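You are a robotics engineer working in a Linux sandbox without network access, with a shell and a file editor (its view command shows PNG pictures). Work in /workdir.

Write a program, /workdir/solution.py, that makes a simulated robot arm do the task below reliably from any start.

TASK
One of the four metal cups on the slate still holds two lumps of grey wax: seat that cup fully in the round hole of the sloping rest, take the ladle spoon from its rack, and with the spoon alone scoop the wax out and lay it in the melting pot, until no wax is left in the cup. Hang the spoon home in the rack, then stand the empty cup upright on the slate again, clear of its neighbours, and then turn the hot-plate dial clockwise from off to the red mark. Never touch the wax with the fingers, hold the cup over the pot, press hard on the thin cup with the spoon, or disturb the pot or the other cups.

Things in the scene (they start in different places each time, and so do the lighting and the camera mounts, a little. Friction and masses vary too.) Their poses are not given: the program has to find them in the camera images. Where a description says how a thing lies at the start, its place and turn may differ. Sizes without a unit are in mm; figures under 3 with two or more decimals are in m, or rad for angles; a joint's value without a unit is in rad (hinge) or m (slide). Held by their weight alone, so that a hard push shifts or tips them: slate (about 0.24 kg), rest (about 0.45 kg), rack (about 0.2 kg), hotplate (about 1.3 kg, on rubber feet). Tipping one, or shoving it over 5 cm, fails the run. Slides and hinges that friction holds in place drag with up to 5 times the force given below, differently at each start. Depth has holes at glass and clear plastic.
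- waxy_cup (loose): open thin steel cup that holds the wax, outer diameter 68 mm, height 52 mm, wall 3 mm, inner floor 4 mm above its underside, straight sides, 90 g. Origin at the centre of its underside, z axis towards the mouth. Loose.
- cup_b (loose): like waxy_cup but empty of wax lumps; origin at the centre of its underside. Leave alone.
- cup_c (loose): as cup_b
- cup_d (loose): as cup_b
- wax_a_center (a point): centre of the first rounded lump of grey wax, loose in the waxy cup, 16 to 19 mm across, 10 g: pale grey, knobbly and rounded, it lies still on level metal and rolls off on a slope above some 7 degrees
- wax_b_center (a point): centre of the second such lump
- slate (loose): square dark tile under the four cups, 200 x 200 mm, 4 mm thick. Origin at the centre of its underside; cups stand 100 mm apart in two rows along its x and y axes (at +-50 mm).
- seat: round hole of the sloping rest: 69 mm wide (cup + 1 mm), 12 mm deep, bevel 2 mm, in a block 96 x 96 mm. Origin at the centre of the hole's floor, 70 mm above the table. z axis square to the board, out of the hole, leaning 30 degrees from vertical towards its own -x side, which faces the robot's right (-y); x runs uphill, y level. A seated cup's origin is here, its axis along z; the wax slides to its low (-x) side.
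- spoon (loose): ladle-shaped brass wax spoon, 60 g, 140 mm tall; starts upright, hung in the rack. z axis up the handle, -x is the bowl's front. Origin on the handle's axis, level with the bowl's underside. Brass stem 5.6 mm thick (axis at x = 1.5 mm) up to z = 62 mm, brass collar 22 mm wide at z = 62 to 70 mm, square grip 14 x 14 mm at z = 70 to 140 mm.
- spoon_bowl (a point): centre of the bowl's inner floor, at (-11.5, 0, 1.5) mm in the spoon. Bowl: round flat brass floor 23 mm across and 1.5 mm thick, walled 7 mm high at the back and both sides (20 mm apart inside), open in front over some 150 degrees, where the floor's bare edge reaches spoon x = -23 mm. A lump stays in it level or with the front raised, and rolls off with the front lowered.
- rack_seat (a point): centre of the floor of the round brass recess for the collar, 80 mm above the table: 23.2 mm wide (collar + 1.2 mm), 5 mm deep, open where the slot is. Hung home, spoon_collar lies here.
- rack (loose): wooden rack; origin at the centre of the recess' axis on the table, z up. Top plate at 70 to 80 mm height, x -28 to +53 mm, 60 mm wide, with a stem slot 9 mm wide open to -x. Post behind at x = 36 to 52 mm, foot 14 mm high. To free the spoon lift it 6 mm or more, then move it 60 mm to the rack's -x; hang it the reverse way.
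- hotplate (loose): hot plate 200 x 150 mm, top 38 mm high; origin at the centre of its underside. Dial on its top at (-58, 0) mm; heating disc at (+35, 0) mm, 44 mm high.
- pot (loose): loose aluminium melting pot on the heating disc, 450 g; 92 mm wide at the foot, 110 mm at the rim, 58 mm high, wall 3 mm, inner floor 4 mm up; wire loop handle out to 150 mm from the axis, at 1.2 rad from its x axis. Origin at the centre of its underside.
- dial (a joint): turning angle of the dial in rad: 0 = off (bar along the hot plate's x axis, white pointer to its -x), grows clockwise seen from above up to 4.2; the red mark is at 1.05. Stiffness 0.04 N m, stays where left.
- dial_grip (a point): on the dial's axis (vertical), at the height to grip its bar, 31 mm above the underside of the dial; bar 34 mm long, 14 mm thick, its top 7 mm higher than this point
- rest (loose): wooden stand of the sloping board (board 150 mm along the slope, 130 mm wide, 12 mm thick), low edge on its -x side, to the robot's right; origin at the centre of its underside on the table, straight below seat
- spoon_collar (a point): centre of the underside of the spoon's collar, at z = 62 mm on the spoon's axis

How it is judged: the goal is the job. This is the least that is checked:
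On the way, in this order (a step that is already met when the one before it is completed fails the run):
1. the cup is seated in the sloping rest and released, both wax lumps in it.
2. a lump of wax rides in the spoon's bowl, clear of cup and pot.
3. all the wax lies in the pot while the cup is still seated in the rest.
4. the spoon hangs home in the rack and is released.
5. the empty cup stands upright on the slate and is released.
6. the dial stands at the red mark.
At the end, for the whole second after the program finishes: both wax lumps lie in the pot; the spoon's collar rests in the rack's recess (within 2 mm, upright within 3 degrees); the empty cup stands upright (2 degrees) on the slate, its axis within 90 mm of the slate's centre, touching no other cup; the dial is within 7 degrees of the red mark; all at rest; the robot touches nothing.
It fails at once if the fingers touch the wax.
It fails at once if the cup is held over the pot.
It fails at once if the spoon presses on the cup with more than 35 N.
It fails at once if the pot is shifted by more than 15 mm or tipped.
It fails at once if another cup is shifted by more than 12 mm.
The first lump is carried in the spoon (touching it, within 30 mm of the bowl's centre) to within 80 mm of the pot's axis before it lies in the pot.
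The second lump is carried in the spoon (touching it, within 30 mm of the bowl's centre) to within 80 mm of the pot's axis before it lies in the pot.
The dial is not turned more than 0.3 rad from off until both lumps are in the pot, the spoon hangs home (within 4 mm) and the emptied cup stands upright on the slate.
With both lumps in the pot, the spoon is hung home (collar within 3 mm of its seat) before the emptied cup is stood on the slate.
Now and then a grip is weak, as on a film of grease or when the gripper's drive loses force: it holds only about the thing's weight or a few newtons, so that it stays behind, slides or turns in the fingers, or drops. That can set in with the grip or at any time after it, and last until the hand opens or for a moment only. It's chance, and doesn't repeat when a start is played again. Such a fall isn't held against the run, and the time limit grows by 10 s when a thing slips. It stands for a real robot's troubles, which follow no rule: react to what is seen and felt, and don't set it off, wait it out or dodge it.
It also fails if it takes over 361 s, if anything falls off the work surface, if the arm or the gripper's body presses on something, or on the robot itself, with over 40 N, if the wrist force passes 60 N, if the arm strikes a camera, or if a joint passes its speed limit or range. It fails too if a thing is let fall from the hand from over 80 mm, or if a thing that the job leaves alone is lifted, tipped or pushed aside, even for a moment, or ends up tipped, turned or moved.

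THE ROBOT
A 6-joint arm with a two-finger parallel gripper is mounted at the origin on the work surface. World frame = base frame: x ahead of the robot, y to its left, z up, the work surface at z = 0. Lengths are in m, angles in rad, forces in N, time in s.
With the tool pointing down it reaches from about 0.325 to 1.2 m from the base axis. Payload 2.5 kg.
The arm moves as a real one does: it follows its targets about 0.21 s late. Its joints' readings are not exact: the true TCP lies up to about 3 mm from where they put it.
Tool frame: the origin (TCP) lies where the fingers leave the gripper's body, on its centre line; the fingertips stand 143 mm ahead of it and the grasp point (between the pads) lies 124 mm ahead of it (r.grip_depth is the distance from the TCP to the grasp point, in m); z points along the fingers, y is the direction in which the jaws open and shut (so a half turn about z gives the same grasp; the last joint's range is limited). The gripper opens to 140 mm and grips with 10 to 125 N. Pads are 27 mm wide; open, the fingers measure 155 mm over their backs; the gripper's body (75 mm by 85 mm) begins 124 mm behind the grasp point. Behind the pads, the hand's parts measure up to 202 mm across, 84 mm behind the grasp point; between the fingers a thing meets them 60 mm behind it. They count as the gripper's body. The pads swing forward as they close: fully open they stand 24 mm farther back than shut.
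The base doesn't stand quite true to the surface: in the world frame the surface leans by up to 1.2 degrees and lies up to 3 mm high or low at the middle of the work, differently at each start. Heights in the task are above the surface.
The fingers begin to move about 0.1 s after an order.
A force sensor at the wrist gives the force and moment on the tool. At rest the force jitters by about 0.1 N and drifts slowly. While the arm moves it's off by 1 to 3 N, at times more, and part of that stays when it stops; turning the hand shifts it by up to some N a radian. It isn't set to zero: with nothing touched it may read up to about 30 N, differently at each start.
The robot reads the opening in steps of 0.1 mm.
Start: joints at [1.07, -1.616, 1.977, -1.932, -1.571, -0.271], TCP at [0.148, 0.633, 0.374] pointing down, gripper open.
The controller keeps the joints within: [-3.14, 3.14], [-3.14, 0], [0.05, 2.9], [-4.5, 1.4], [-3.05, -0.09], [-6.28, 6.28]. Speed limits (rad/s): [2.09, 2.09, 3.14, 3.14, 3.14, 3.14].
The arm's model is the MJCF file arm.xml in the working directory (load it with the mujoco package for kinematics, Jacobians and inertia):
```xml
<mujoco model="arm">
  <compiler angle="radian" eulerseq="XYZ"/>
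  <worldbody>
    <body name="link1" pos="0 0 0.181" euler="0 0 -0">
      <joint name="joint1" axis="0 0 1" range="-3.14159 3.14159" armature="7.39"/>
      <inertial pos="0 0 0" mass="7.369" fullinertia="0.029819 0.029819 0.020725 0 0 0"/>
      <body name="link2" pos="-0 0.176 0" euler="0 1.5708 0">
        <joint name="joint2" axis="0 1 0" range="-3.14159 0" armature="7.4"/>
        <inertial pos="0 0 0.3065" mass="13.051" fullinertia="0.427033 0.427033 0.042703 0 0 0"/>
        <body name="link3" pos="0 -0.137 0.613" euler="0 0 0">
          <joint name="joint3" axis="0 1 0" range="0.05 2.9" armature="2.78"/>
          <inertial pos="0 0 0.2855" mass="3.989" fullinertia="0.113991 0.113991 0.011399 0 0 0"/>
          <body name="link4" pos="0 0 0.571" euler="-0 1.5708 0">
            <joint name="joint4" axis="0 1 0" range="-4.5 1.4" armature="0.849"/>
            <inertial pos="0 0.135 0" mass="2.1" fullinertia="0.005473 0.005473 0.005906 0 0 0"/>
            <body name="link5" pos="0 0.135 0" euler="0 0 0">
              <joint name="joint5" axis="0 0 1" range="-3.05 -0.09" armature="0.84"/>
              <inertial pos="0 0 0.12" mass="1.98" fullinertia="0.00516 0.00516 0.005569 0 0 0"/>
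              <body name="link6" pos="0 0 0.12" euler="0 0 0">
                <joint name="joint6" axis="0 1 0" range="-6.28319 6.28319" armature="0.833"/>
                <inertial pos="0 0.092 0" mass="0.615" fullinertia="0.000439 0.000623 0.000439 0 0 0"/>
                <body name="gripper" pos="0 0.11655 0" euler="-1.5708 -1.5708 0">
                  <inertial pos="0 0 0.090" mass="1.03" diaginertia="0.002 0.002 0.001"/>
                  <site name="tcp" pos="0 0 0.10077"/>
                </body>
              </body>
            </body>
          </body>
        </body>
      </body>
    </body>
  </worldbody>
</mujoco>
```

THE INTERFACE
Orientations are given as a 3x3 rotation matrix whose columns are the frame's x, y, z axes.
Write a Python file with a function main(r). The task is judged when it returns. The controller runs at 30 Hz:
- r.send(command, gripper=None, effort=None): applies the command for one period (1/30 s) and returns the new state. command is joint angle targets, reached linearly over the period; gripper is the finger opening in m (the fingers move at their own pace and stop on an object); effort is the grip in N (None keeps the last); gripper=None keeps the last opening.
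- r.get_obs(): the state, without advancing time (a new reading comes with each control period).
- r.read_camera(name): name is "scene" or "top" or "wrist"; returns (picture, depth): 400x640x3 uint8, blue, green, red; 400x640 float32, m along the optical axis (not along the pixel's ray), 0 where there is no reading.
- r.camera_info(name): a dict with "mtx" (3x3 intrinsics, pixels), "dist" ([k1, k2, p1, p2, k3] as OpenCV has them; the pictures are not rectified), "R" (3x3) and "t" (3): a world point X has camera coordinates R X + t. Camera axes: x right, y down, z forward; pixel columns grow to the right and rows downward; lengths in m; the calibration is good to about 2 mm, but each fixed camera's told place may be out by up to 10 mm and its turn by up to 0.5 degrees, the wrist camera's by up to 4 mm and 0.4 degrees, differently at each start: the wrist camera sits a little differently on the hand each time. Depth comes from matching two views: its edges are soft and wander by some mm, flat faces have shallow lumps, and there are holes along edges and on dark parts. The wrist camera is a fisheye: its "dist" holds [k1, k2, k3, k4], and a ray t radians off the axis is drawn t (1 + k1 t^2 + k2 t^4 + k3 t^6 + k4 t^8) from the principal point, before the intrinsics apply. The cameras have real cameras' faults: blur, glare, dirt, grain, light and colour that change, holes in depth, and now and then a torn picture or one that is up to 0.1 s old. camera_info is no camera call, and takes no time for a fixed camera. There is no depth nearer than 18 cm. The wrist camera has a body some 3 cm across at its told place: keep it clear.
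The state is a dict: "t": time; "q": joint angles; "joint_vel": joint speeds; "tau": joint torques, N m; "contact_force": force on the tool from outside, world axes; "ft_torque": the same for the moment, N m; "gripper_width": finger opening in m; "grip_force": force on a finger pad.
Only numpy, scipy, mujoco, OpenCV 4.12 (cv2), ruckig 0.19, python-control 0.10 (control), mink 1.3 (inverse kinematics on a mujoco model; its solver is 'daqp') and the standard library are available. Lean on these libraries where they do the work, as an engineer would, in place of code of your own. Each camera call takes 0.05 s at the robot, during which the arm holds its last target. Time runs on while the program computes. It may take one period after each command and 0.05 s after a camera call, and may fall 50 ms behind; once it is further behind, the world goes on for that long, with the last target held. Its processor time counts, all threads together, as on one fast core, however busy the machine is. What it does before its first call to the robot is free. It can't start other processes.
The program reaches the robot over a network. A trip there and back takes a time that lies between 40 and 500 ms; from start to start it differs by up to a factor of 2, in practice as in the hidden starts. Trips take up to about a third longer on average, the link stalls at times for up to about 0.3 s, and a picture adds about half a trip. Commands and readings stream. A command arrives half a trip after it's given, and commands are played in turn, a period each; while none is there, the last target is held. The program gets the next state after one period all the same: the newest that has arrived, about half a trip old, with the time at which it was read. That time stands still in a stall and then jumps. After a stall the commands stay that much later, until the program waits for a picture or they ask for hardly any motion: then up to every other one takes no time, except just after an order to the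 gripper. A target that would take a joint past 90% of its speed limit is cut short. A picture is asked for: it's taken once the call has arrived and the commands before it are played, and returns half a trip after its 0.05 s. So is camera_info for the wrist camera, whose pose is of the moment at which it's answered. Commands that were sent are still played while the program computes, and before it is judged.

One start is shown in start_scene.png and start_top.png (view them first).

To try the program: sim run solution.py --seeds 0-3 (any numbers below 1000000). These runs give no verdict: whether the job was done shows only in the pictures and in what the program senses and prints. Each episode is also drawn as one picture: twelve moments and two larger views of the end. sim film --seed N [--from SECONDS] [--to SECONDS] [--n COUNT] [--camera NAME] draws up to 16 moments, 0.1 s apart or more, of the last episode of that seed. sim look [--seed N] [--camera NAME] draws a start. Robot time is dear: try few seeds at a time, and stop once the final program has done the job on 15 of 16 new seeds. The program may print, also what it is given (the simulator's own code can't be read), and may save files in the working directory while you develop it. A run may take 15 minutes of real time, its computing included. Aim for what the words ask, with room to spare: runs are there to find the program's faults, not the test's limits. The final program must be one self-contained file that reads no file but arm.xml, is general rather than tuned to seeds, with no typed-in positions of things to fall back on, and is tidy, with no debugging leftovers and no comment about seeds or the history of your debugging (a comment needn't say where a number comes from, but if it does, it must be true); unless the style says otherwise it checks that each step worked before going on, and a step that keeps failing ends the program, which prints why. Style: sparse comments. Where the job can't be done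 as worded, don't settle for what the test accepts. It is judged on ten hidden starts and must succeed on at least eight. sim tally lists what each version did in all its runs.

View /workdir/start_scene.png

View /workdir/start_top.png

```bash
cd /workdir; ls -la; sim --help; sim run --help; sim look --help; sim film --help; nproc; python -V
```

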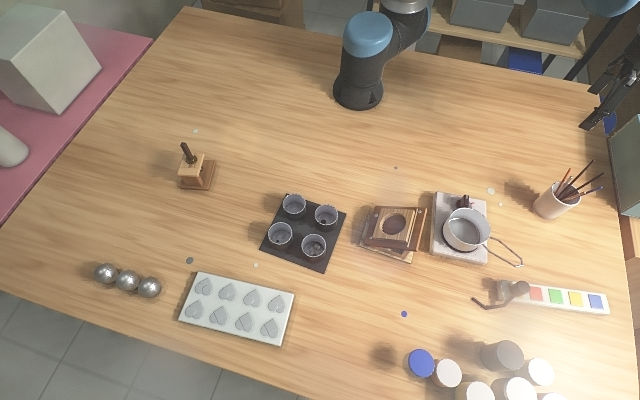

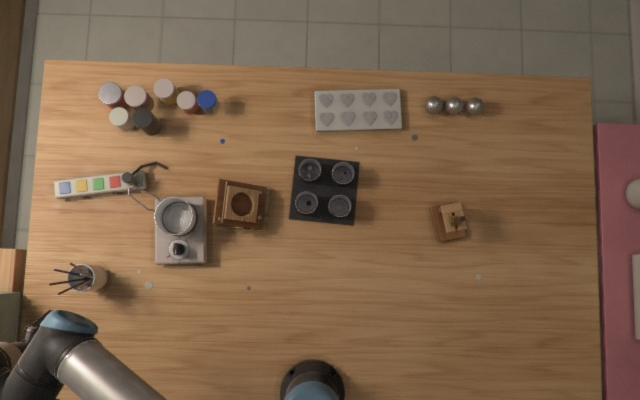

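```text
total 660
drwxr-xr-x  3 agent agent   4096 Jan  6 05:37 .
drwxr-xr-x 23 root  root    4096 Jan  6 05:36 ..
-rw-r--r--  1 agent agent   1916 Jan  1  1970 arm.xml
drwxr-xr-x  2 agent agent   4096 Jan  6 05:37 pics
-rw-r--r--  1 agent agent 360252 Jan  1  1970 start_scene.png
-rw-r--r--  1 agent agent 298555 Jan  1  1970 start_top.png
usage: sim [-h] {run,look,film,tally} ...

positional arguments:
  {run,look,film,tally}

options:
  -h, --help            show this help message and exit
usage: sim run [-h] [--seeds SEEDS] [--film] program

positional arguments:
  program

options:
  -h, --help     show this help message and exit
  --seeds SEEDS
  --film
usage: sim look [-h] [--seed SEED] [--camera CAMERA]

options:
  -h, --help       show this help message and exit
  --seed SEED
  --camera CAMERA
usage: sim film [-h] [--seed SEED] [--from START] [--to STOP] [--n N]
                [--camera CAMERA]

options:
  -h, --help       show this help message and exit
  --seed SEED
  --from START
  --to STOP
  --n N
  --camera CAMERA
4
Python 3.13.15
```

```bash
cd /workdir; for s in 1 2 3; do sim look --seed $s; done; sim look --seed 1 --camera wrist;  sim look --seed 1 --camera top; ls pics; sim tally
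```

```text
picture: /workdir/pics/look_1.png
picture: /workdir/pics/look_2.png
picture: /workdir/pics/look_3.png
picture: /workdir/pics/look_4.png
picture: /workdir/pics/look_5.png
look_1.png
look_2.png
look_3.png
look_4.png
look_5.png
no runs yet
```

View /workdir/pics/look_1.png

View /workdir/pics/look_2.png

View /workdir/pics/look_4.png

View /workdir/pics/look_5.png

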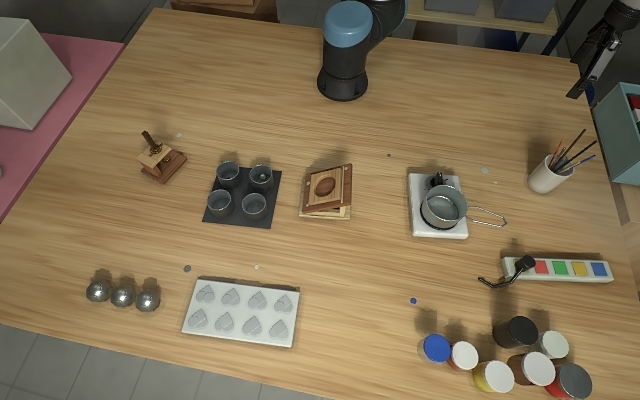

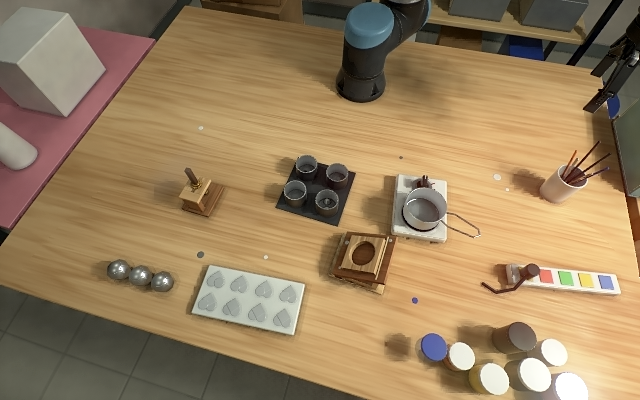

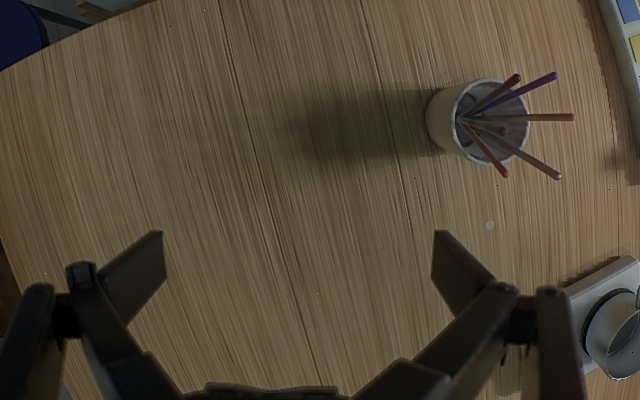

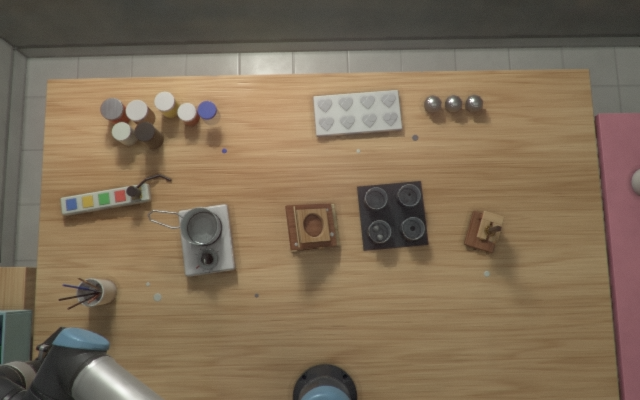

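```bash
cd /workdir; mkdir -p d; cat > probe0.py <<'E'
import numpy as np, pickle, time, os
def main(r):
    o=r.get_obs(); print(o, r.grip_depth, [a for a in dir(r) if not a.startswith('_')])
    D={'obs':o}
    for c in ['scene','top','wrist']:
        D[c]=[r.read_camera(c) for i in range(3)]; D[c+'_info']=r.camera_info(c); print(c,D[c+'_info'], r.get_obs()['t'])
    n=len([f for f in os.listdir('d') if f.startswith('p0_')])
    pickle.dump(D,open(f'd/p0_{n}_{os.getpid()}.pkl','wb'))
E
sim run probe0.py --seeds 0-1; ls d
```

```text
seed 0: ran (4.48 s)
  peaks (forces smoothed over 0.04 s; joint_speed as a share of its limit): {'wrist_N': 0.05, 'joint_speed': 0.0}
  printed:
    {'t': 0.0, 'q': array([ 1.06998653, -1.61630728,  1.97742555, -1.9318949 , -1.57079896,
           -0.27103486]), 'joint_vel': array([ 0.0016923 , -0.0010222 , -0.00279159, -0.0020878 , -0.0016127 ,
           -0.00018535]), 'tau': array([ 8.23093884e-02, -4.12255324e+01, -4.44646435e+01, -4.24152893e+00,
           -4.98577784e-03,  4.79714455e-03]), 'contact_force': array([ 2.46364557,  4.59775474, -7.69247586]), 'ft_torque': array([ 0.12058701, -0.15113415, -0.05077104]), 'grip_force': 0.0, 'gripper_width': 0.13994399999999999} 0.1243 ['Unreachable', 'camera_info', 'get_obs', 'grip_depth', 'read_camera', 'send']
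    scene {'mtx': array([[337.83,   0.  , 316.53],
           [  0.  , 336.92, 192.51],
           [  0.  ,   0.  ,   1.  ]]), 'dist': array([ 0.057, -0.05 ,  0.   ,  0.   ,  0.   ]), 'R': array([[-0.25152988,  0.96764231,  0.02002686],
           [ 0.8445105 ,  0.22953699, -0.48385409],
           [-0.4727946 , -0.10479087, -0.87491951]]), 't': array([ 0.13395532, -0.40019861,  1.29535061])} 0.9083
    top {'mtx': array([[507.33333333,   0.        , 325.72222222],
           [  0.        , 507.33333333, 213.27777778],
           [  0.        ,   0.        ,   1.        ]]), 'dist': array([-0.0193,  0.    ,  0.    ,  0.    ,  0.    ]), 'R': array([[-0.01018125, -0.99989524, -0.01028835],
           [-0.99252755,  0.0113563 , -0.12149114],
           [ 0.12159525,  0.00897454, -0.99253919]]), 't': array([-0.01465358,  0.54165479,  1.4747214 ])} 1.8917
    wrist {'mtx': array([[419.3,   0. , 319.5],
           [  0. , 419. , 199.5],
           [  0. ,   0. ,   1. ]]), 'dist': array([-0.012,  0.   ,  0.   ,  0.   ]), 'R': array([[ 9.73855059e-01, -2.27170242e-01, -6.84717719e-05],
           [-2.21876642e-01, -9.51226553e-01,  2.14333387e-01],
           [-4.87552995e-02, -2.08714461e-01, -9.76760562e-01]]), 't': array([-0.00953092,  0.60753272,  0.59895379])} 3.0917
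seed 1: ran (3.53 s)
  peaks (forces smoothed over 0.04 s; joint_speed as a share of its limit): {'wrist_N': 0.02, 'joint_speed': 0.0}
  printed:
    {'t': 0.0, 'q': array([ 1.07000267, -1.61629228,  1.97740292, -1.9319111 , -1.57079421,
           -0.27099181]), 'joint_vel': array([-0.00022876,  0.00048295, -0.00287519, -0.00011778,  0.00368033,
            0.0029162 ]), 'tau': array([-8.78828882e-01, -3.97584268e+01, -4.47840659e+01, -4.28335801e+00,
           -1.11781708e-02,  1.12396186e-02]), 'contact_force': array([ 0.64672935, -4.48111815, -1.98625157]), 'ft_torque': array([-0.04304147,  0.0190793 , -0.04321547]), 'grip_force': 0.0, 'gripper_width': 0.13994399999999999} 0.1243 ['Unreachable', 'camera_info', 'get_obs', 'grip_depth', 'read_camera', 'send']
    scene {'mtx': array([[337.83,   0.  , 316.53],
           [  0.  , 336.92, 192.51],
           [  0.  ,   0.  ,   1.  ]]), 'dist': array([ 0.057, -0.05 ,  0.   ,  0.   ,  0.   ]), 'R': array([[-0.19005398,  0.98174029,  0.00809204],
           [ 0.84423489,  0.16763063, -0.50908489],
           [-0.50114562, -0.08992203, -0.86067828]]), 't': array([ 0.09825455, -0.4113463 ,  1.27200696])} 0.625
    top {'mtx': array([[507.33333333,   0.        , 325.72222222],
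           [  0.        , 507.33333333, 213.27777778],
           [  0.        ,   0.        ,   1.        ]]), 'dist': array([-0.0193,  0.    ,  0.    ,  0.    ,  0.    ]), 'R': array([[-0.02031763, -0.99978433, -0.00430075],
           [-0.99352254,  0.02067104, -0.11173926],
           [ 0.11180407,  0.00200262, -0.99372825]]), 't': array([0.01041832, 0.53063072, 1.49826723])} 1.3417
    wrist {'mtx': array([[419.3,   0. , 319.5],
           [  0. , 419. , 199.5],
           [  0. ,   0. ,   1. ]]), 'dist': array([-0.012,  0.   ,  0.   ,  0.   ]), 'R': array([[ 9.73855073e-01, -2.27170183e-01, -6.82537822e-05],
           [-2.21876626e-01, -9.51226541e-01,  2.14333456e-01],
           [-4.87550951e-02, -2.08714579e-01, -9.76760546e-01]]), 't': array([-0.00952992,  0.60753267,  0.59895426])} 2.1667
2 run
p0_0_1207.pkl
p0_1_1208.pkl
```

```bash
cd /workdir; cat > lib.py <<'E'
import numpy as np, cv2, mujoco, pickle, glob
np.set_printoptions(precision=4,suppress=True,linewidth=160)
M=mujoco.MjModel.from_xml_path('arm.xml'); Dd=mujoco.MjData(M)
def fk(q):
    Dd.qpos[:]=q; mujoco.mj_kinematics(M,Dd); return Dd.site_xpos[0].copy(), Dd.site_xmat[0].reshape(3,3).copy()
def rays(info):
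    u,v=np.meshgrid(np.arange(640.),np.arange(400.)); p=np.stack([u,v],-1).reshape(-1,1,2)
    if len(info['dist'])==4: n=cv2.fisheye.undistortPoints(p,info['mtx'],info['dist'])
    else: n=cv2.undistortPoints(p,info['mtx'],info['dist'])
    return np.concatenate([n.reshape(400,640,2),np.ones((400,640,1))],-1)
def cloud(info,d):
    return (rays(info)*d[...,None]-info['t'])@info['R']
def hm(P,d,lo=-.01,hi=.15):
    im=cv2.applyColorMap(np.uint8(np.clip((P[...,2]-lo)/(hi-lo),0,1)*255),cv2.COLORMAP_TURBO); im[d==0]=0; return im
E
cat > a.py <<'E'
from lib import *
for f in sorted(glob.glob('d/p0*')):
    D=pickle.load(open(f,'rb'))
    p,R=fk(D['obs']['q']); I=D['wrist_info']; print(p,R); print('cam',R.T@(-I['R'].T@I['t']-p), R.T@I['R'].T)
    out=[]
    for c in ['scene','top','wrist']:
        im,d=D[c][0]; P=cloud(D[c+'_info'],d); print(c,-D[c+'_info']['R'].T@D[c+'_info']['t'])
        out.append(np.hstack([im,hm(P,d)]))
        dd=D[c][1][1]-d; m=(d>0)&(D[c][1][1]>0); print(np.median(abs(dd[m])))
    cv2.imwrite('v.png',np.vstack(out))
E
python a.py
```

View /workdir/v.png

```text
[0.1481 0.6329 0.3743] [[ 0.2278  0.9737  0.    ]
 [ 0.9737 -0.2278 -0.    ]
 [-0.      0.     -1.    ]]
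cam [ 0.0718  0.0091 -0.0805] [[ 0.0006 -0.9768 -0.2143]
 [ 1.      0.0006  0.0001]
 [ 0.0001 -0.2143  0.9768]]
scene [1.0034 0.0869 0.8846]
0.0020086765
top [ 0.3599 -0.0036  1.5482]
0.00494051
wrist [0.1733 0.7007 0.4548]
0.0008532703
[0.1481 0.6329 0.3743] [[ 0.2278  0.9737 -0.    ]
 [ 0.9737 -0.2278 -0.    ]
 [-0.     -0.     -1.    ]]
cam [ 0.0718  0.0091 -0.0805] [[ 0.0006 -0.9768 -0.2143]
 [ 1.      0.0006  0.0001]
 [ 0.0001 -0.2143  0.9768]]
scene [0.9841 0.098  0.937 ]
0.0021401644
top [ 0.3581 -0.034   1.5294]
0.0047991276
wrist [0.1733 0.7007 0.4548]
0.00085273385
```

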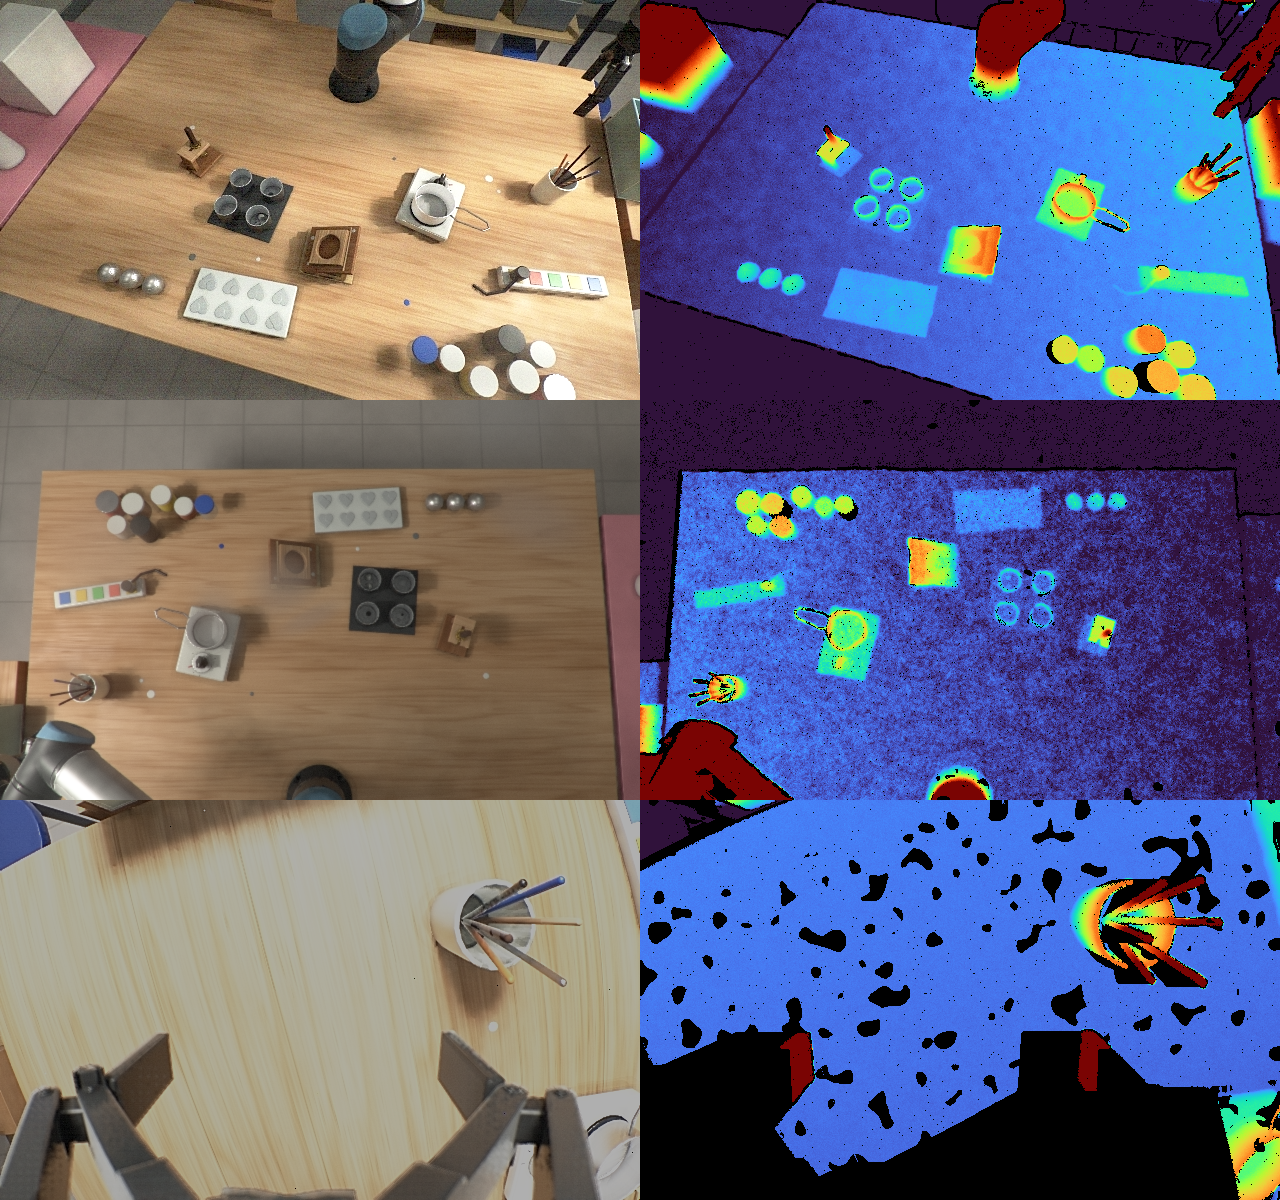

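```bash
cd /workdir; cat > a.py <<'E'
from lib import *
out=[]
for f in sorted(glob.glob('d/p0*')):
    D=pickle.load(open(f,'rb'))
    row=[]
    for c in ['scene','top']:
        ds=np.array([x[1] for x in D[c]]); d=np.median(ds,0); P=cloud(D[c+'_info'],d)[d>0]
        P=P[(P[:,0]>.25)&(P[:,0]<.95)&(abs(P[:,1])<.65)]
        m=abs(P[:,2])<.03
        A=np.c_[P[:,:2],np.ones(len(P))]
        for th in [.015,.008,.006]:
            k=np.linalg.lstsq(A[m],P[m,2],rcond=None)[0]; h=P[:,2]-A@k; m=abs(h)<th
        print(c,k,h[m].std())
        H=np.full((175,325),-1.); np.maximum.at(H,(((P[:,0]-.25)/.004).astype(int),((P[:,1]+.65)/.004).astype(int)),h)
        im=cv2.applyColorMap(np.uint8(np.clip(H/.15,0,1)*255),cv2.COLORMAP_TURBO); im[H<-.5]=0
        row.append(cv2.resize(im[::-1,::-1],None,fx=2.5,fy=2.5,interpolation=0))
    out.append(np.hstack(row))
cv2.imwrite('v.png',np.vstack(out))
E
python a.py
```

View /workdir/v.png

```text
scene [-0.0163  0.0018  0.0039] 0.0014587030904324673
top [-0.0199  0.0058  0.0071] 0.002862121323244359
scene [-0.0067  0.0172  0.0143] 0.001520195112782364
top [-0.0015  0.0127  0.0032] 0.0028111534431747268
```

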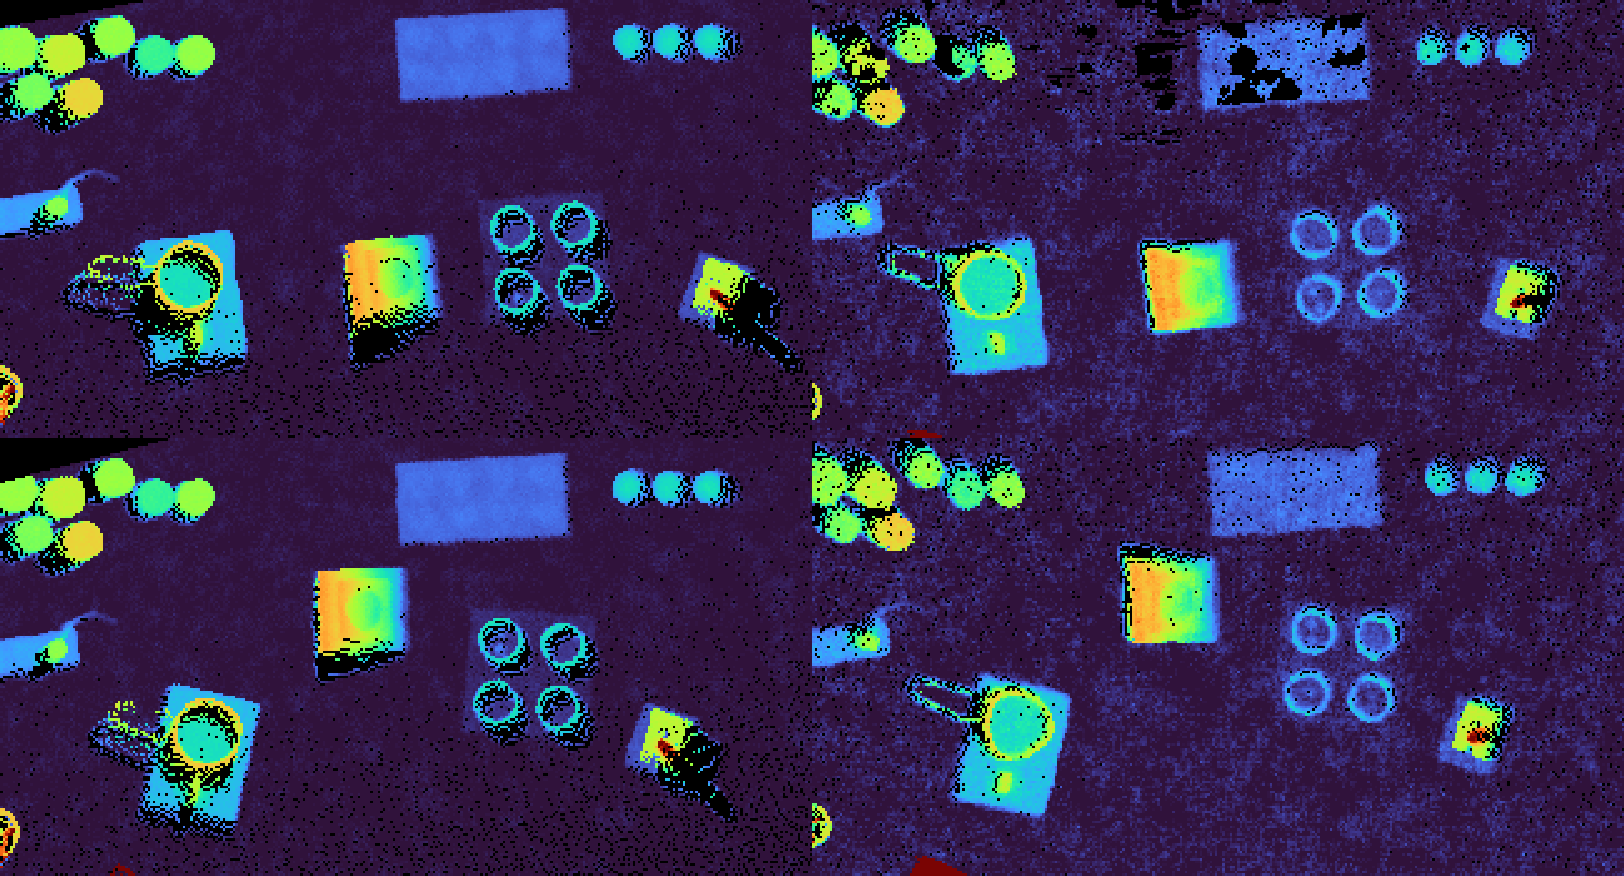

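```bash
cd /workdir; cat > base.py <<'E'
import cv2
import mink
import mujoco
import numpy as np
import ruckig
from scipy.ndimage import gaussian_filter, map_coordinates
from scipy.optimize import least_squares
from scipy.spatial.transform import Rotation

cv2.setNumThreads(1)
DT = 1 / 30
MM = 1e-3
DEG = np.pi / 180


class Failed(Exception):
    pass


# ---------------------------------------------------------------- frames

def pose(p=(0, 0, 0), rotvec=(0, 0, 0)):
    T = np.eye(4)
    T[:3, :3] = cv2.Rodrigues(np.asarray(rotvec, float))[0]
    T[:3, 3] = p
    return T


def shift(x=0.0, y=0.0, z=0.0):
    return pose((x, y, z))


def rot_x(a):
    return pose(rotvec=(a, 0, 0))


def rot_y(a):
    return pose(rotvec=(0, a, 0))


def rot_z(a):
    return pose(rotvec=(0, 0, a))


def inv(T):
    out = np.eye(4)
    out[:3, :3] = T[:3, :3].T
    out[:3, 3] = -T[:3, :3].T @ T[:3, 3]
    return out


def apply(T, points):
    return np.asarray(points) @ T[:3, :3].T + T[:3, 3]


def rotvec(T):
    return Rotation.from_matrix(T[:3, :3]).as_rotvec()


def yaw(T):
    return np.arctan2(T[1, 0], T[0, 0])


def wrap(a, period=2 * np.pi):
    return (a + period / 2) % period - period / 2


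def blend(A, B, s):
    T = A @ pose(rotvec=s * rotvec(inv(A) @ B))
    T[:3, 3] = A[:3, 3] + s * (B[:3, 3] - A[:3, 3])
    return T


DOWN = rot_x(np.pi)


# ---------------------------------------------------------------- arm

class Arm:
    def __init__(self, r):
        self.r = r
        self.model = mujoco.MjModel.from_xml_path("arm.xml")
        self.data = mujoco.MjData(self.model)
        self.config = mink.Configuration(self.model)
        self.task = mink.FrameTask("tcp", "site", position_cost=1.0, orientation_cost=0.5)
        self.limits = [mink.ConfigurationLimit(self.model)]
        self.obs = r.get_obs()
        self.q = np.array(self.obs["q"])
        self.target = self.fk(self.q)

    def fk(self, q):
        self.data.qpos[:] = q
        mujoco.mj_kinematics(self.model, self.data)
        T = np.eye(4)
        T[:3, :3] = self.data.site_xmat[0].reshape(3, 3)
        T[:3, 3] = self.data.site_xpos[0]
        return T

    def ik(self, T):
        self.config.update(self.q)
        self.task.set_target(mink.SE3.from_matrix(T))
        for _ in range(8):
            step = mink.solve_ik(self.config, [self.task], 1.0, "daqp", damping=1e-9, limits=self.limits)
            self.config.integrate_inplace(step, 1.0)
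            if np.abs(step).max() < 2e-3:
                break
        if np.linalg.norm(self.task.compute_error(self.config)) > 1e-3:
            raise Failed("a pose is out of the arm's reach")
        return self.config.q.copy()

    def send(self, T=None, **gripper):
        if T is not None:
            self.q, self.target = self.ik(T), T
        self.obs = self.r.send(self.q, **gripper)
        return self.obs

    def follow(self, path, speed, accel, stop=None):
        """Runs path(s) for s from 0 to 1; True if stop() cut it short."""
        otg, inp, out = ruckig.Ruckig(1, DT), ruckig.InputParameter(1), ruckig.OutputParameter(1)
        inp.current_position, inp.target_position = [0.0], [1.0]
        inp.max_velocity, inp.max_acceleration, inp.max_jerk = [speed], [accel], [6 * accel]
        while True:
            result = otg.update(inp, out)
            self.send(path(out.new_position[0]))
            if stop and stop():
                return True
            if result != ruckig.Result.Working:
                return False
            out.pass_to_input(inp)

    def move(self, goal, speed=0.35, accel=0.8, about=None, stop=None):
        """Straight move of the frame `about` (given in the tool frame)."""
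        about = np.eye(4) if about is None else about
        A, B, back = self.target @ about, goal @ about, inv(about)
        length = max(np.linalg.norm(B[:3, 3] - A[:3, 3]), 0.25 * np.linalg.norm(rotvec(inv(A) @ B)), 1e-3)
        return self.follow(lambda s: blend(A, B, s) @ back, speed / length, accel / length, stop)

    def wait(self, seconds):
        for _ in range(round(seconds / DT)):
            self.send()

    def settle(self, tolerance=4e-4):
        for _ in range(60):
            self.send()
            if np.abs(self.obs["q"] - self.q).max() < tolerance:
                return

    def grip(self, width, effort=None):
        self.send(gripper=width, effort=effort)
        history = []
        for _ in range(150):
            self.send()
            if not history or self.obs["t"] > history[-1][0]:
                history.append((self.obs["t"], self.obs["gripper_width"]))
            now = history[-1][1]
            moved = abs(now - history[0][1]) > 0.5 * MM or len(history) > 30
            if abs(now - width) < 0.5 * MM or (moved and len(history) > 5 and abs(now - history[-6][1]) < 0.15 * MM):
                break
        return self.obs["gripper_width"]


# ---------------------------------------------------------------- coarse search

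def pixel_rays(info):
    grid = np.stack(np.meshgrid(np.arange(640.0), np.arange(400.0)), -1).reshape(-1, 1, 2)
    undistort = cv2.fisheye.undistortPoints if len(info["dist"]) == 4 else cv2.undistortPoints
    xy = undistort(grid, info["mtx"], info["dist"]).reshape(400, 640, 2)
    return np.dstack([xy, np.ones((400, 640))])


def fit_plane(points, bands):
    """Fits z = a x + b y + c to the most common level of the points."""
    A, z = np.c_[points[:, :2], np.ones(len(points))], points[:, 2]
    plane = np.array([0, 0, np.median(z)])
    for band in bands:
        near = np.abs(z - A @ plane) < band
        plane = np.linalg.lstsq(A[near], z[near], rcond=None)[0]
    return plane


def box(x, y, x0, x1, half_y):
    return (x > x0) & (x < x1) & (abs(y) < half_y)


def slate_relief(x, y):
    ring = abs(np.hypot(abs(x) - 50, abs(y) - 50) - 32) < 5
    return np.where(ring, 45, 4), box(x, y, -110, 110, 110)


def rest_relief(x, y):
    h = (70 + 0.577 * x) * box(x, y, -65, 68, 65) + 12 * (box(x, y, -45, 38, 48) & (np.hypot(x + 5, y) > 33))
    return h, box(x, y, -85, 88, 85)


def rack_relief(x, y):
    h = np.where(box(x, y, -28, 53, 30), 80, 10 * box(x, y, -40, 60, 45))
    return np.where(np.hypot(x, y) < 9, 145, h), box(x, y, -60, 80, 60)


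def hotplate_relief(x, y):
    d = np.hypot(x - 35, y)
    h = np.select([d < 46, d < 56, box(x, y, -75, -41, 9)], [48, 95, 72], 38 * box(x, y, -100, 100, 75))
    return h, box(x, y, -115, 115, 90)


def coarse_search(r):
    """Matches each thing's relief against height maps from both fixed cameras."""
    cell, corner, shape = 5 * MM, np.array([0.2, -0.75]), (180, 300)
    count, total, square = np.zeros((3, *shape), np.float32)
    planes = []
    for name in ("top", "scene"):
        info = r.camera_info(name)
        rays, points = pixel_rays(info), []
        for _ in range(2):
            depth = r.read_camera(name)[1]
            points.append(((rays * depth[..., None])[depth > 0] - info["t"]) @ info["R"])
        P = np.vstack(points)
        index = np.floor((P[:, :2] - corner) / cell).astype(int)
        keep = ((index >= 0) & (index < shape)).all(1) & (P[:, 2] > -0.05) & (P[:, 2] < 0.25)
        P, index = P[keep], index[keep]
        planes.append(fit_plane(P[::10], (0.025, 0.012, 0.007, 0.006)))
        H = np.full(shape, -99, np.float32)
        np.maximum.at(H, tuple(index.T), (P[:, 2] - P[:, :2] @ planes[-1][:2] - planes[-1][2]) / MM)
        seen = H > -20
        count += seen
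        total += seen * H
        square += seen * H * H
    gx, gy = np.mgrid[-30:31, -30:31] * cell / MM
    found = {}
    for name, relief, span in (("slate", slate_relief, 90), ("rest", rest_relief, 360),
                               ("rack", rack_relief, 360), ("hotplate", hotplate_relief, 360)):
        best = (np.inf,)
        for a in np.arange(0, span, 7.5) * DEG:
            h, w = relief(gx * np.cos(a) + gy * np.sin(a), gy * np.cos(a) - gx * np.sin(a))
            h, w = np.float32(h * w), np.float32(w)
            energy = cv2.filter2D(count, -1, h * h, borderType=cv2.BORDER_CONSTANT)
            misfit = (energy + cv2.filter2D(square, -1, w, borderType=cv2.BORDER_CONSTANT)
                      - 2 * cv2.filter2D(total, -1, h, borderType=cv2.BORDER_CONSTANT))
            score = np.where(energy > 0.6 * (h * h).sum(), misfit / (energy + 1), np.inf)
            i = np.unravel_index(score.argmin(), shape)
            best = min(best, (score[i], *(corner + (np.array(i) + 0.5) * cell), a))
        if best[0] > 0.7:
            raise Failed(f"the {name} was not found")
        found[name] = best[1:]
        print(name, np.round(best, 3))
    return found, np.mean(planes, 0)
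E
cat > a.py <<'E'
from lib import *
import base,time
class R:
    def __init__(s,D): s.D=D; s.i=0
    def camera_info(s,n): return s.D[n+'_info']
    def read_camera(s,n): s.i+=1; return s.D[n][s.i%3]
for f in sorted(glob.glob('d/p0*')):
    D=pickle.load(open(f,'rb')); t=time.time(); base.coarse_search(R(D)); print(time.time()-t)
E
python a.py
cat > probe1_main.py <<'E'

import pickle, os, time
def main(r):
    arm=Arm(r); found,plane=coarse_search(r)
    D={'found':found,'plane':plane,'shots':[],'log':[]}
    s0=arm.send
    def send(*a,**k):
        o=s0(*a,**k); D['log'].append((arm.q.copy(),o)); return o
    arm.send=send
    def shot(tag):
        arm.settle(); im,d=r.read_camera('wrist'); info=r.camera_info('wrist'); arm.send()
        D['shots'].append(dict(tag=tag,im=im,d=d,info=info,q=arm.obs['q'],qc=arm.q.copy())); print(tag,arm.obs['t'],arm.obs['q']-arm.q)
    def F(n):
        x,y,a=found[n]; return shift(x,y,plane@[x,y,1])@rot_z(a)
    def at(T,a,z): 
        return shift(T[0,3],T[1,3],T[2,3]+z)@rot_z(a)@DOWN
    H=F('hotplate')
    arm.move(at(H,0,.33)); shot('hot')
    arm.move(at(H@shift(-.058),0,.28)); shot('hot')
    S=F('rest')
    arm.move(at(S,yaw(S)+np.pi,.33)); shot('rest')
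    arm.move(S@shift(0,0,.07)@rot_y(-30*DEG)@shift(0,0,.21)@rot_z(np.pi)@DOWN); shot('rest')
    L=F('slate')
    for a in (-90,0,90):
        arm.move(at(L,a*DEG,.24)); shot('slate')
    K=F('rack')
    arm.move(at(K,wrap(yaw(K)+np.pi),.33)); shot('rack')
    arm.grip(.03); shot('rack')
    arm.move(at(K,wrap(yaw(K)+np.pi),.33)@rot_z(np.pi/2)); shot('rack')
    arm.grip(0.0); shot('rack')
    pickle.dump(D,open(f'd/p1_{os.getpid()}.pkl','wb'))
E
cat base.py probe1_main.py > probe1.py
```

```text
Traceback (most recent call last):
  File "/workdir/a.py", line 8, in <module>
    D=pickle.load(open(f,'rb')); t=time.time(); base.coarse_search(R(D)); print(time.time()-t)
                                                ~~~~~~~~~~~~~~~~~~^^^^^^
  File "/workdir/base.py", line 243, in coarse_search
    raise Failed(f"the {name} was not found")
base.Failed: the slate was not found
```

```bash
cd /workdir; sed -i 's/return np.where(ring, 45, 4)/return np.where(ring, 32, 5)/; s/best\[0\] > 0.7/best[0] > 0.9/' base.py; python a.py
```

```text
slate [ 0.738  0.752 -0.748  1.44 ]
rest [0.218 0.492 0.032 1.702]
rack [0.349 0.612 0.568 1.702]
hotplate [0.266 0.462 0.357 0.131]
0.9256412982940674
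slate [ 0.733  0.742 -0.732  1.44 ]
rest [0.174 0.682 0.078 1.702]
rack [ 0.296  0.462 -0.408  6.021]
hotplate [0.214 0.448 0.328 6.021]
0.9135596752166748
```

```bash
cd /workdir; cat > a.py <<'E'
from lib import *
out=[]
for f in sorted(glob.glob('d/p0*')):
    D=pickle.load(open(f,'rb'))
    row=[]
    for c in ['scene','top']:
        d=D[c][1][1]; P=cloud(D[c+'_info'],d)[d>0]
        P=P[(P[:,0]>.2)&(P[:,0]<1.1)&(abs(P[:,1])<.75)&(P[:,2]>-.05)&(P[:,2]<.25)]
        import base
        k=base.fit_plane(P[::10],(0.025, 0.012, 0.007, 0.006)); h=P[:,2]-P[:,:2]@k[:2]-k[2]
        H=np.full((180,300),-1.); np.maximum.at(H,(((P[:,0]-.2)/.005).astype(int),((P[:,1]+.75)/.005).astype(int)),h)
        im=cv2.applyColorMap(np.uint8(np.clip(H/.15,0,1)*255),cv2.COLORMAP_TURBO); im[H<-.5]=0
        row.append(cv2.resize(im[::-1,::-1],None,fx=3,fy=3,interpolation=0))
    out.append(np.hstack(row))
cv2.imwrite('v.png',np.vstack(out))
E
python a.py
```

View /workdir/v.png

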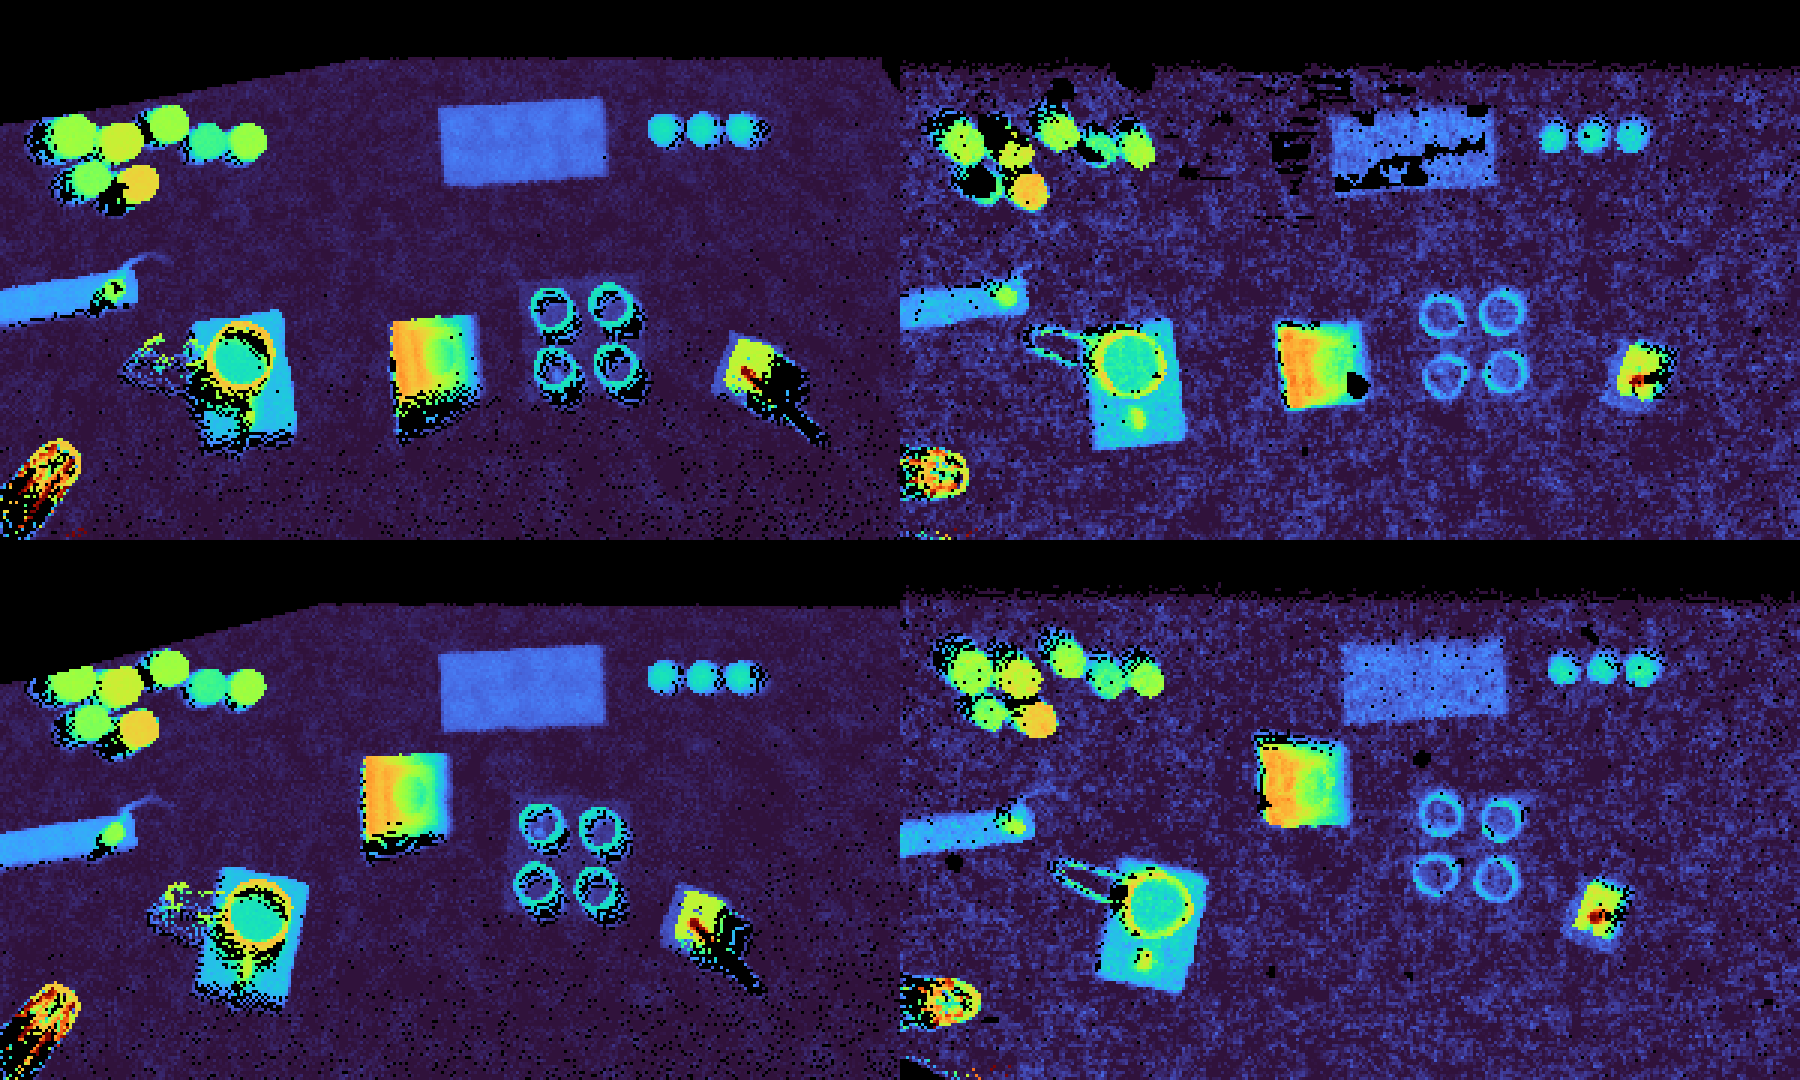

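```bash
cd /workdir; python - <<'E'
s=open('base.py').read()
i=s.index('def coarse_search')
s=s[:i]+'''def height_map(r, name):
    info = r.camera_info(name)
    rays = pixel_rays(info)
    depths = [r.read_camera(name)[1] for _ in range(2)]
    P = np.vstack([((rays * d[..., None])[d > 0] - info["t"]) @ info["R"] for d in depths])
    index = np.floor((P[:, :2] - MAP_CORNER) / MAP_CELL).astype(int)
    keep = ((index >= 0) & (index < MAP_SHAPE)).all(1) & (P[:, 2] > -0.05) & (P[:, 2] < 0.25)
    P, index = P[keep], index[keep]
    plane = fit_plane(P[::10], (0.025, 0.012, 0.007, 0.006))
    H = np.full(MAP_SHAPE, -99, np.float32)
    np.maximum.at(H, tuple(index.T), (P[:, 2] - P[:, :2] @ plane[:2] - plane[2]) / MM)
    return H, plane


def relief_misfit(H, h, mask):
    def correlate(image, kernel):
        return cv2.filter2D(np.float32(image), -1, np.float32(kernel), borderType=cv2.BORDER_CONSTANT)

    seen, h = H > -20, h * mask
    energy = correlate(seen, h * h)
    misfit = energy + correlate(seen * H * H, mask) - 2 * correlate(seen * H, h)
    return np.where(energy > 0.4 * (h * h).sum(), np.minimum(misfit / (energy + 1), 1), 1).astype(np.float32)


def coarse_search(r):
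    """Matches each thing's relief against height maps from both fixed cameras."""
    (top, top_plane), (side, side_plane) = height_map(r, "top"), height_map(r, "scene")
    gx, gy = np.mgrid[-30:31, -30:31] * MAP_CELL / MM
    found = {}
    for name, relief, span in (("slate", slate_relief, 90), ("rest", rest_relief, 360),
                               ("rack", rack_relief, 360), ("hotplate", hotplate_relief, 360)):
        best = (np.inf,); A=[]
        for a in np.arange(0, span, 7.5) * DEG:
            h, mask = relief(gx * np.cos(a) + gy * np.sin(a), gy * np.cos(a) - gx * np.sin(a))
            # The two cameras disagree about places by a centimetre or two.
            score = (relief_misfit(side, h, mask) + cv2.erode(relief_misfit(top, h, mask), np.ones((9, 9)))) / 2
            i = np.unravel_index(score.argmin(), MAP_SHAPE); A.append(score)
            best = min(best, (score[i], *(MAP_CORNER + (np.array(i) + 0.5) * MAP_CELL), a))
        if best[0] > 0.7:
            raise Failed(f"the {name} was not found")
        found[name] = best[1:]
        A=np.min(A,0); i=np.unravel_index(A.argmin(), MAP_SHAPE); A[max(0,i[0]-15):i[0]+15,max(0,i[1]-15):i[1]+15]=1
        print(name, np.round(best, 3), A.min())
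    return found, (top_plane + side_plane) / 2
'''
s=s.replace("def pixel_rays","MAP_CELL, MAP_CORNER, MAP_SHAPE = 5 * MM, np.array([0.2, -0.75]), (180, 300)\n\n\ndef pixel_rays")
s=s.replace("h = np.where(box(x, y, -28, 53, 30), 80, 10 * box(x, y, -40, 60, 45))","h = np.where(box(x, y, -28, 53, 30), 76, 14 * box(x, y, -40, 55, 45))").replace("box(x, y, -60, 80, 60)","box(x, y, -75, 95, 75)")
open('base.py','w').write(s)
E
cat > a.py <<'E'
from lib import *
import base,time
class R:
    def __init__(s,D): s.D=D; s.i=0
    def camera_info(s,n): return s.D[n+'_info']
    def read_camera(s,n): s.i+=1; return s.D[n][s.i%3]
for f in sorted(glob.glob('d/p0*')):
    D=pickle.load(open(f,'rb')); t=time.time(); base.coarse_search(R(D)); print(time.time()-t)
E
python a.py
```

```text
Traceback (most recent call last):
  File "/workdir/a.py", line 8, in <module>
    D=pickle.load(open(f,'rb')); t=time.time(); base.coarse_search(R(D)); print(time.time()-t)
                                                ~~~~~~~~~~~~~~~~~~^^^^^^
  File "/workdir/base.py", line 248, in coarse_search
    raise Failed(f"the {name} was not found")
base.Failed: the slate was not found
```

```bash
cd /workdir; cat > b.py <<'E'
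from lib import *
from base import *
class R:
    def __init__(s,D): s.D=D; s.i=0
    def camera_info(s,n): return s.D[n+'_info']
    def read_camera(s,n): s.i+=1; return s.D[n][s.i%3]
D=pickle.load(open(sorted(glob.glob('d/p0*'))[0],'rb'))
gx, gy = np.mgrid[-30:31, -30:31] * MAP_CELL / MM
for c in ['top','scene']:
  H,_=height_map(R(D),c)
  for a in (0,.1,.2,1.4):
    h,m=slate_relief(gx * np.cos(a) + gy * np.sin(a), gy * np.cos(a) - gx * np.sin(a))
    s=relief_misfit(H,h,m); print(c,a,s.min(),np.unravel_index(s.argmin(),s.shape))
np.set_printoptions(linewidth=250)
print(H[46:66,105:145].astype(int))
E
python b.py
```

```text
top 0 0.64104044 (np.int64(8), np.int64(172))
top 0.1 0.5712171 (np.int64(65), np.int64(108))
top 0.2 0.64970857 (np.int64(0), np.int64(166))
top 1.4 0.6437853 (np.int64(9), np.int64(174))
scene 0 0.79500115 (np.int64(115), np.int64(2))
scene 0.1 0.7962438 (np.int64(156), np.int64(190))
scene 0.2 0.7940388 (np.int64(157), np.int64(191))
scene 1.4 0.78725713 (np.int64(159), np.int64(196))
[[  7 -99  14 -99 -99  23 -99  26 -99 -99 -99  17  12   8   3   3   5   7   6   3   4   1   5   2   2   0   0   1   5   3   1   4   2   2   6  11  17  22  21 -99]
 [  4 -99 -99 -99 -99 -99  30  34 -99 -99  34  22 -99  13   8   6   6   6   6   3   3   6   2   2   4   2   3   3   0   2   3   1   3   3   6  18  22 -99  26  33]
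 [ 11 -99 -99 -99  33 -99  35 -99  39 -99  40 -99  28  18   6   5   6   6   5   5   4   3   0   1   1   3   2   1   3   2   4   1   5   6   9  23  27  31 -99  38]
 [-99  20 -99 -99 -99 -99 -99  46  45  46  41 -99  38 -99  21   7   5   5   6   6   2   3   4   1   0   0   1  -1   2   1   0   2   3   8  13  21  32  32  39  39]
 [ 17  23 -99 -99  41 -99  48  51  51  49  47  48  48  42  15   7   5   6   8   6   2   3   3   3   1   2   1   0   0   1   2   4   2  12  14  26  31  37  41  43]
 [ 18  29 -99  39  43  45  49  50  50  49  52  48  51  48  44  22   6   4   7   3   3   1   2   0   1   2  -1   0   1   3   2   2   4   9  16 -99  35  38  43  50]
 [ 17 -99 -99  40  47  50  51  48  17  17   9   6  10  48  42  28   8   7   6   6   3   4   1  -1   0  -2   1   1   2   1   2   1   2   6  17  27  32  39  43  52]
 [-99  32  35  44  51  51  43  15  19  22  15   9   8  16  40  42  27   5   7   3   1   2   1   1   0   1   0   0   2   0   1   0   4  12  12  29  34  39  38  53]
 [ 22  27  43  47  49  44  10  19  22  24  17   7  15 -99 -99  39  44   7   6   4   1   1   2   3   2   1   2   1   1   0   1   1   3   3  14  16  33  39  43  55]
 [ 24  29 -99  50  48   8   9  13  21  22  19   8  14 -99  28  42  43   4   5   6   0   0   1   1   2   0   0  -1   2   1   2   2   1   6   9  16  33  38  43  50]
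 [  8  29  42  50  18  10   9   8  14  22  10  14  15  27 -99  42  45   0   4   4   1   0  -1   1   2   0   1   3   1   0   3   2   2   3  10  17  30  38  44  53]
 [  6  28  46  51  30 -99  12   8  12  12  13  15 -99  24 -99  42  47   7   3   2   1   1   0   3   0   0   4   1   4   3   2   3   4   3  11  16  32  37  40  54]
 [  2   4  48  50  39 -99  16  14  15  13 -99  23  25 -99 -99  48  48   3   5   4   2   0   0   1   1   2   1   1   1   2   5   2   2   5   8  18  31  36  39  46]
 [  4   5   5  42  40  27  24  21  27  20 -99 -99  32 -99  43  48  48   4   4   4   2   1   0   2   0   3   0   1   3   1   2   1   3   4   9  19  30  36  40  47]
 [  5   5   4  21  40  37  35  27 -99 -99 -99  34 -99 -99  49  51  34   3   3   4   3   2   2   0   2   0   0   2   2   2   0   2   0   0   9  11  31  36  38  46]
 [  5   6   4   2  21  44  40  38  37  34 -99 -99  41  45  49  47   4   3   6   3   1   2   1   2   0   5   1   3   2   0   0   1   0   0   2  11  30  36  42  43]
 [  8   5   6   5   5  23  44  47  45  45  42  43  46  47  51  44   4   6   4   7   5   3   0   0   2   2   2   2   2   0   0   0   0   1   1  11  16  35  38  43]
 [  6   7   5   8   5   8   5  44  47  45  47  46  48  51  32   7   7   5   6   5   6   2   1   0   1   0   2   3   0   2   1   2   1   0   5  10  13  27  39  42]
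 [  7   7   5   6   8   9  10   7  10   8  34  36   5   4   5   5   5   5   6   6   5   1   3   0   1   3   0   2   2   0   2   0   0   1   0  12  22  30  39  40]
 [  5   7   6   8 -99 -99 -99  16  14  12 -99 -99 -99   7   5   4   3   4   4   5   4   1   0   0   0   0   1   3   1   1   3   2   2   0   4  10  17  33  34  39]]
```

```bash
cd /workdir; python - <<'E'
s=open('base.py').read()
s=s.replace("    return H, plane\n","    seen = H > -20\n    smooth = gaussian_filter(H * seen, 1.2) / (gaussian_filter(np.float32(seen), 1.2) + 1e-6)\n    return np.where(seen, smooth, H), plane\n")
s=s.replace("seen, h = H > -20, h * mask","seen, h = H > -20, gaussian_filter(np.float32(h), 1.2) * mask")
s=s.replace("- 32) < 5\n    return np.where(ring, 32, 5)","- 33) < 8\n    return np.where(ring, 38, 6)")
s=s.replace("best[0] > 0.7","best[0] > 0.9")
open('base.py','w').write(s)
E
python a.py
```

```text
slate [ 0.182  0.538 -0.223  0.   ] 0.3980813
rest [0.056 0.502 0.027 1.702] 0.18572542
rack [ 0.163  0.478 -0.498  5.89 ] 0.25766718
hotplate [0.091 0.473 0.342 0.131] 0.3326646
1.7054731845855713
slate [ 0.153  0.568 -0.198  1.44 ] 0.39770514
rest [0.07  0.673 0.073 1.702] 0.16478103
rack [ 0.159  0.458 -0.408  5.89 ] 0.26399213
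hotplate [0.085 0.442 0.328 6.021] 0.3205685
1.693512201309204
```

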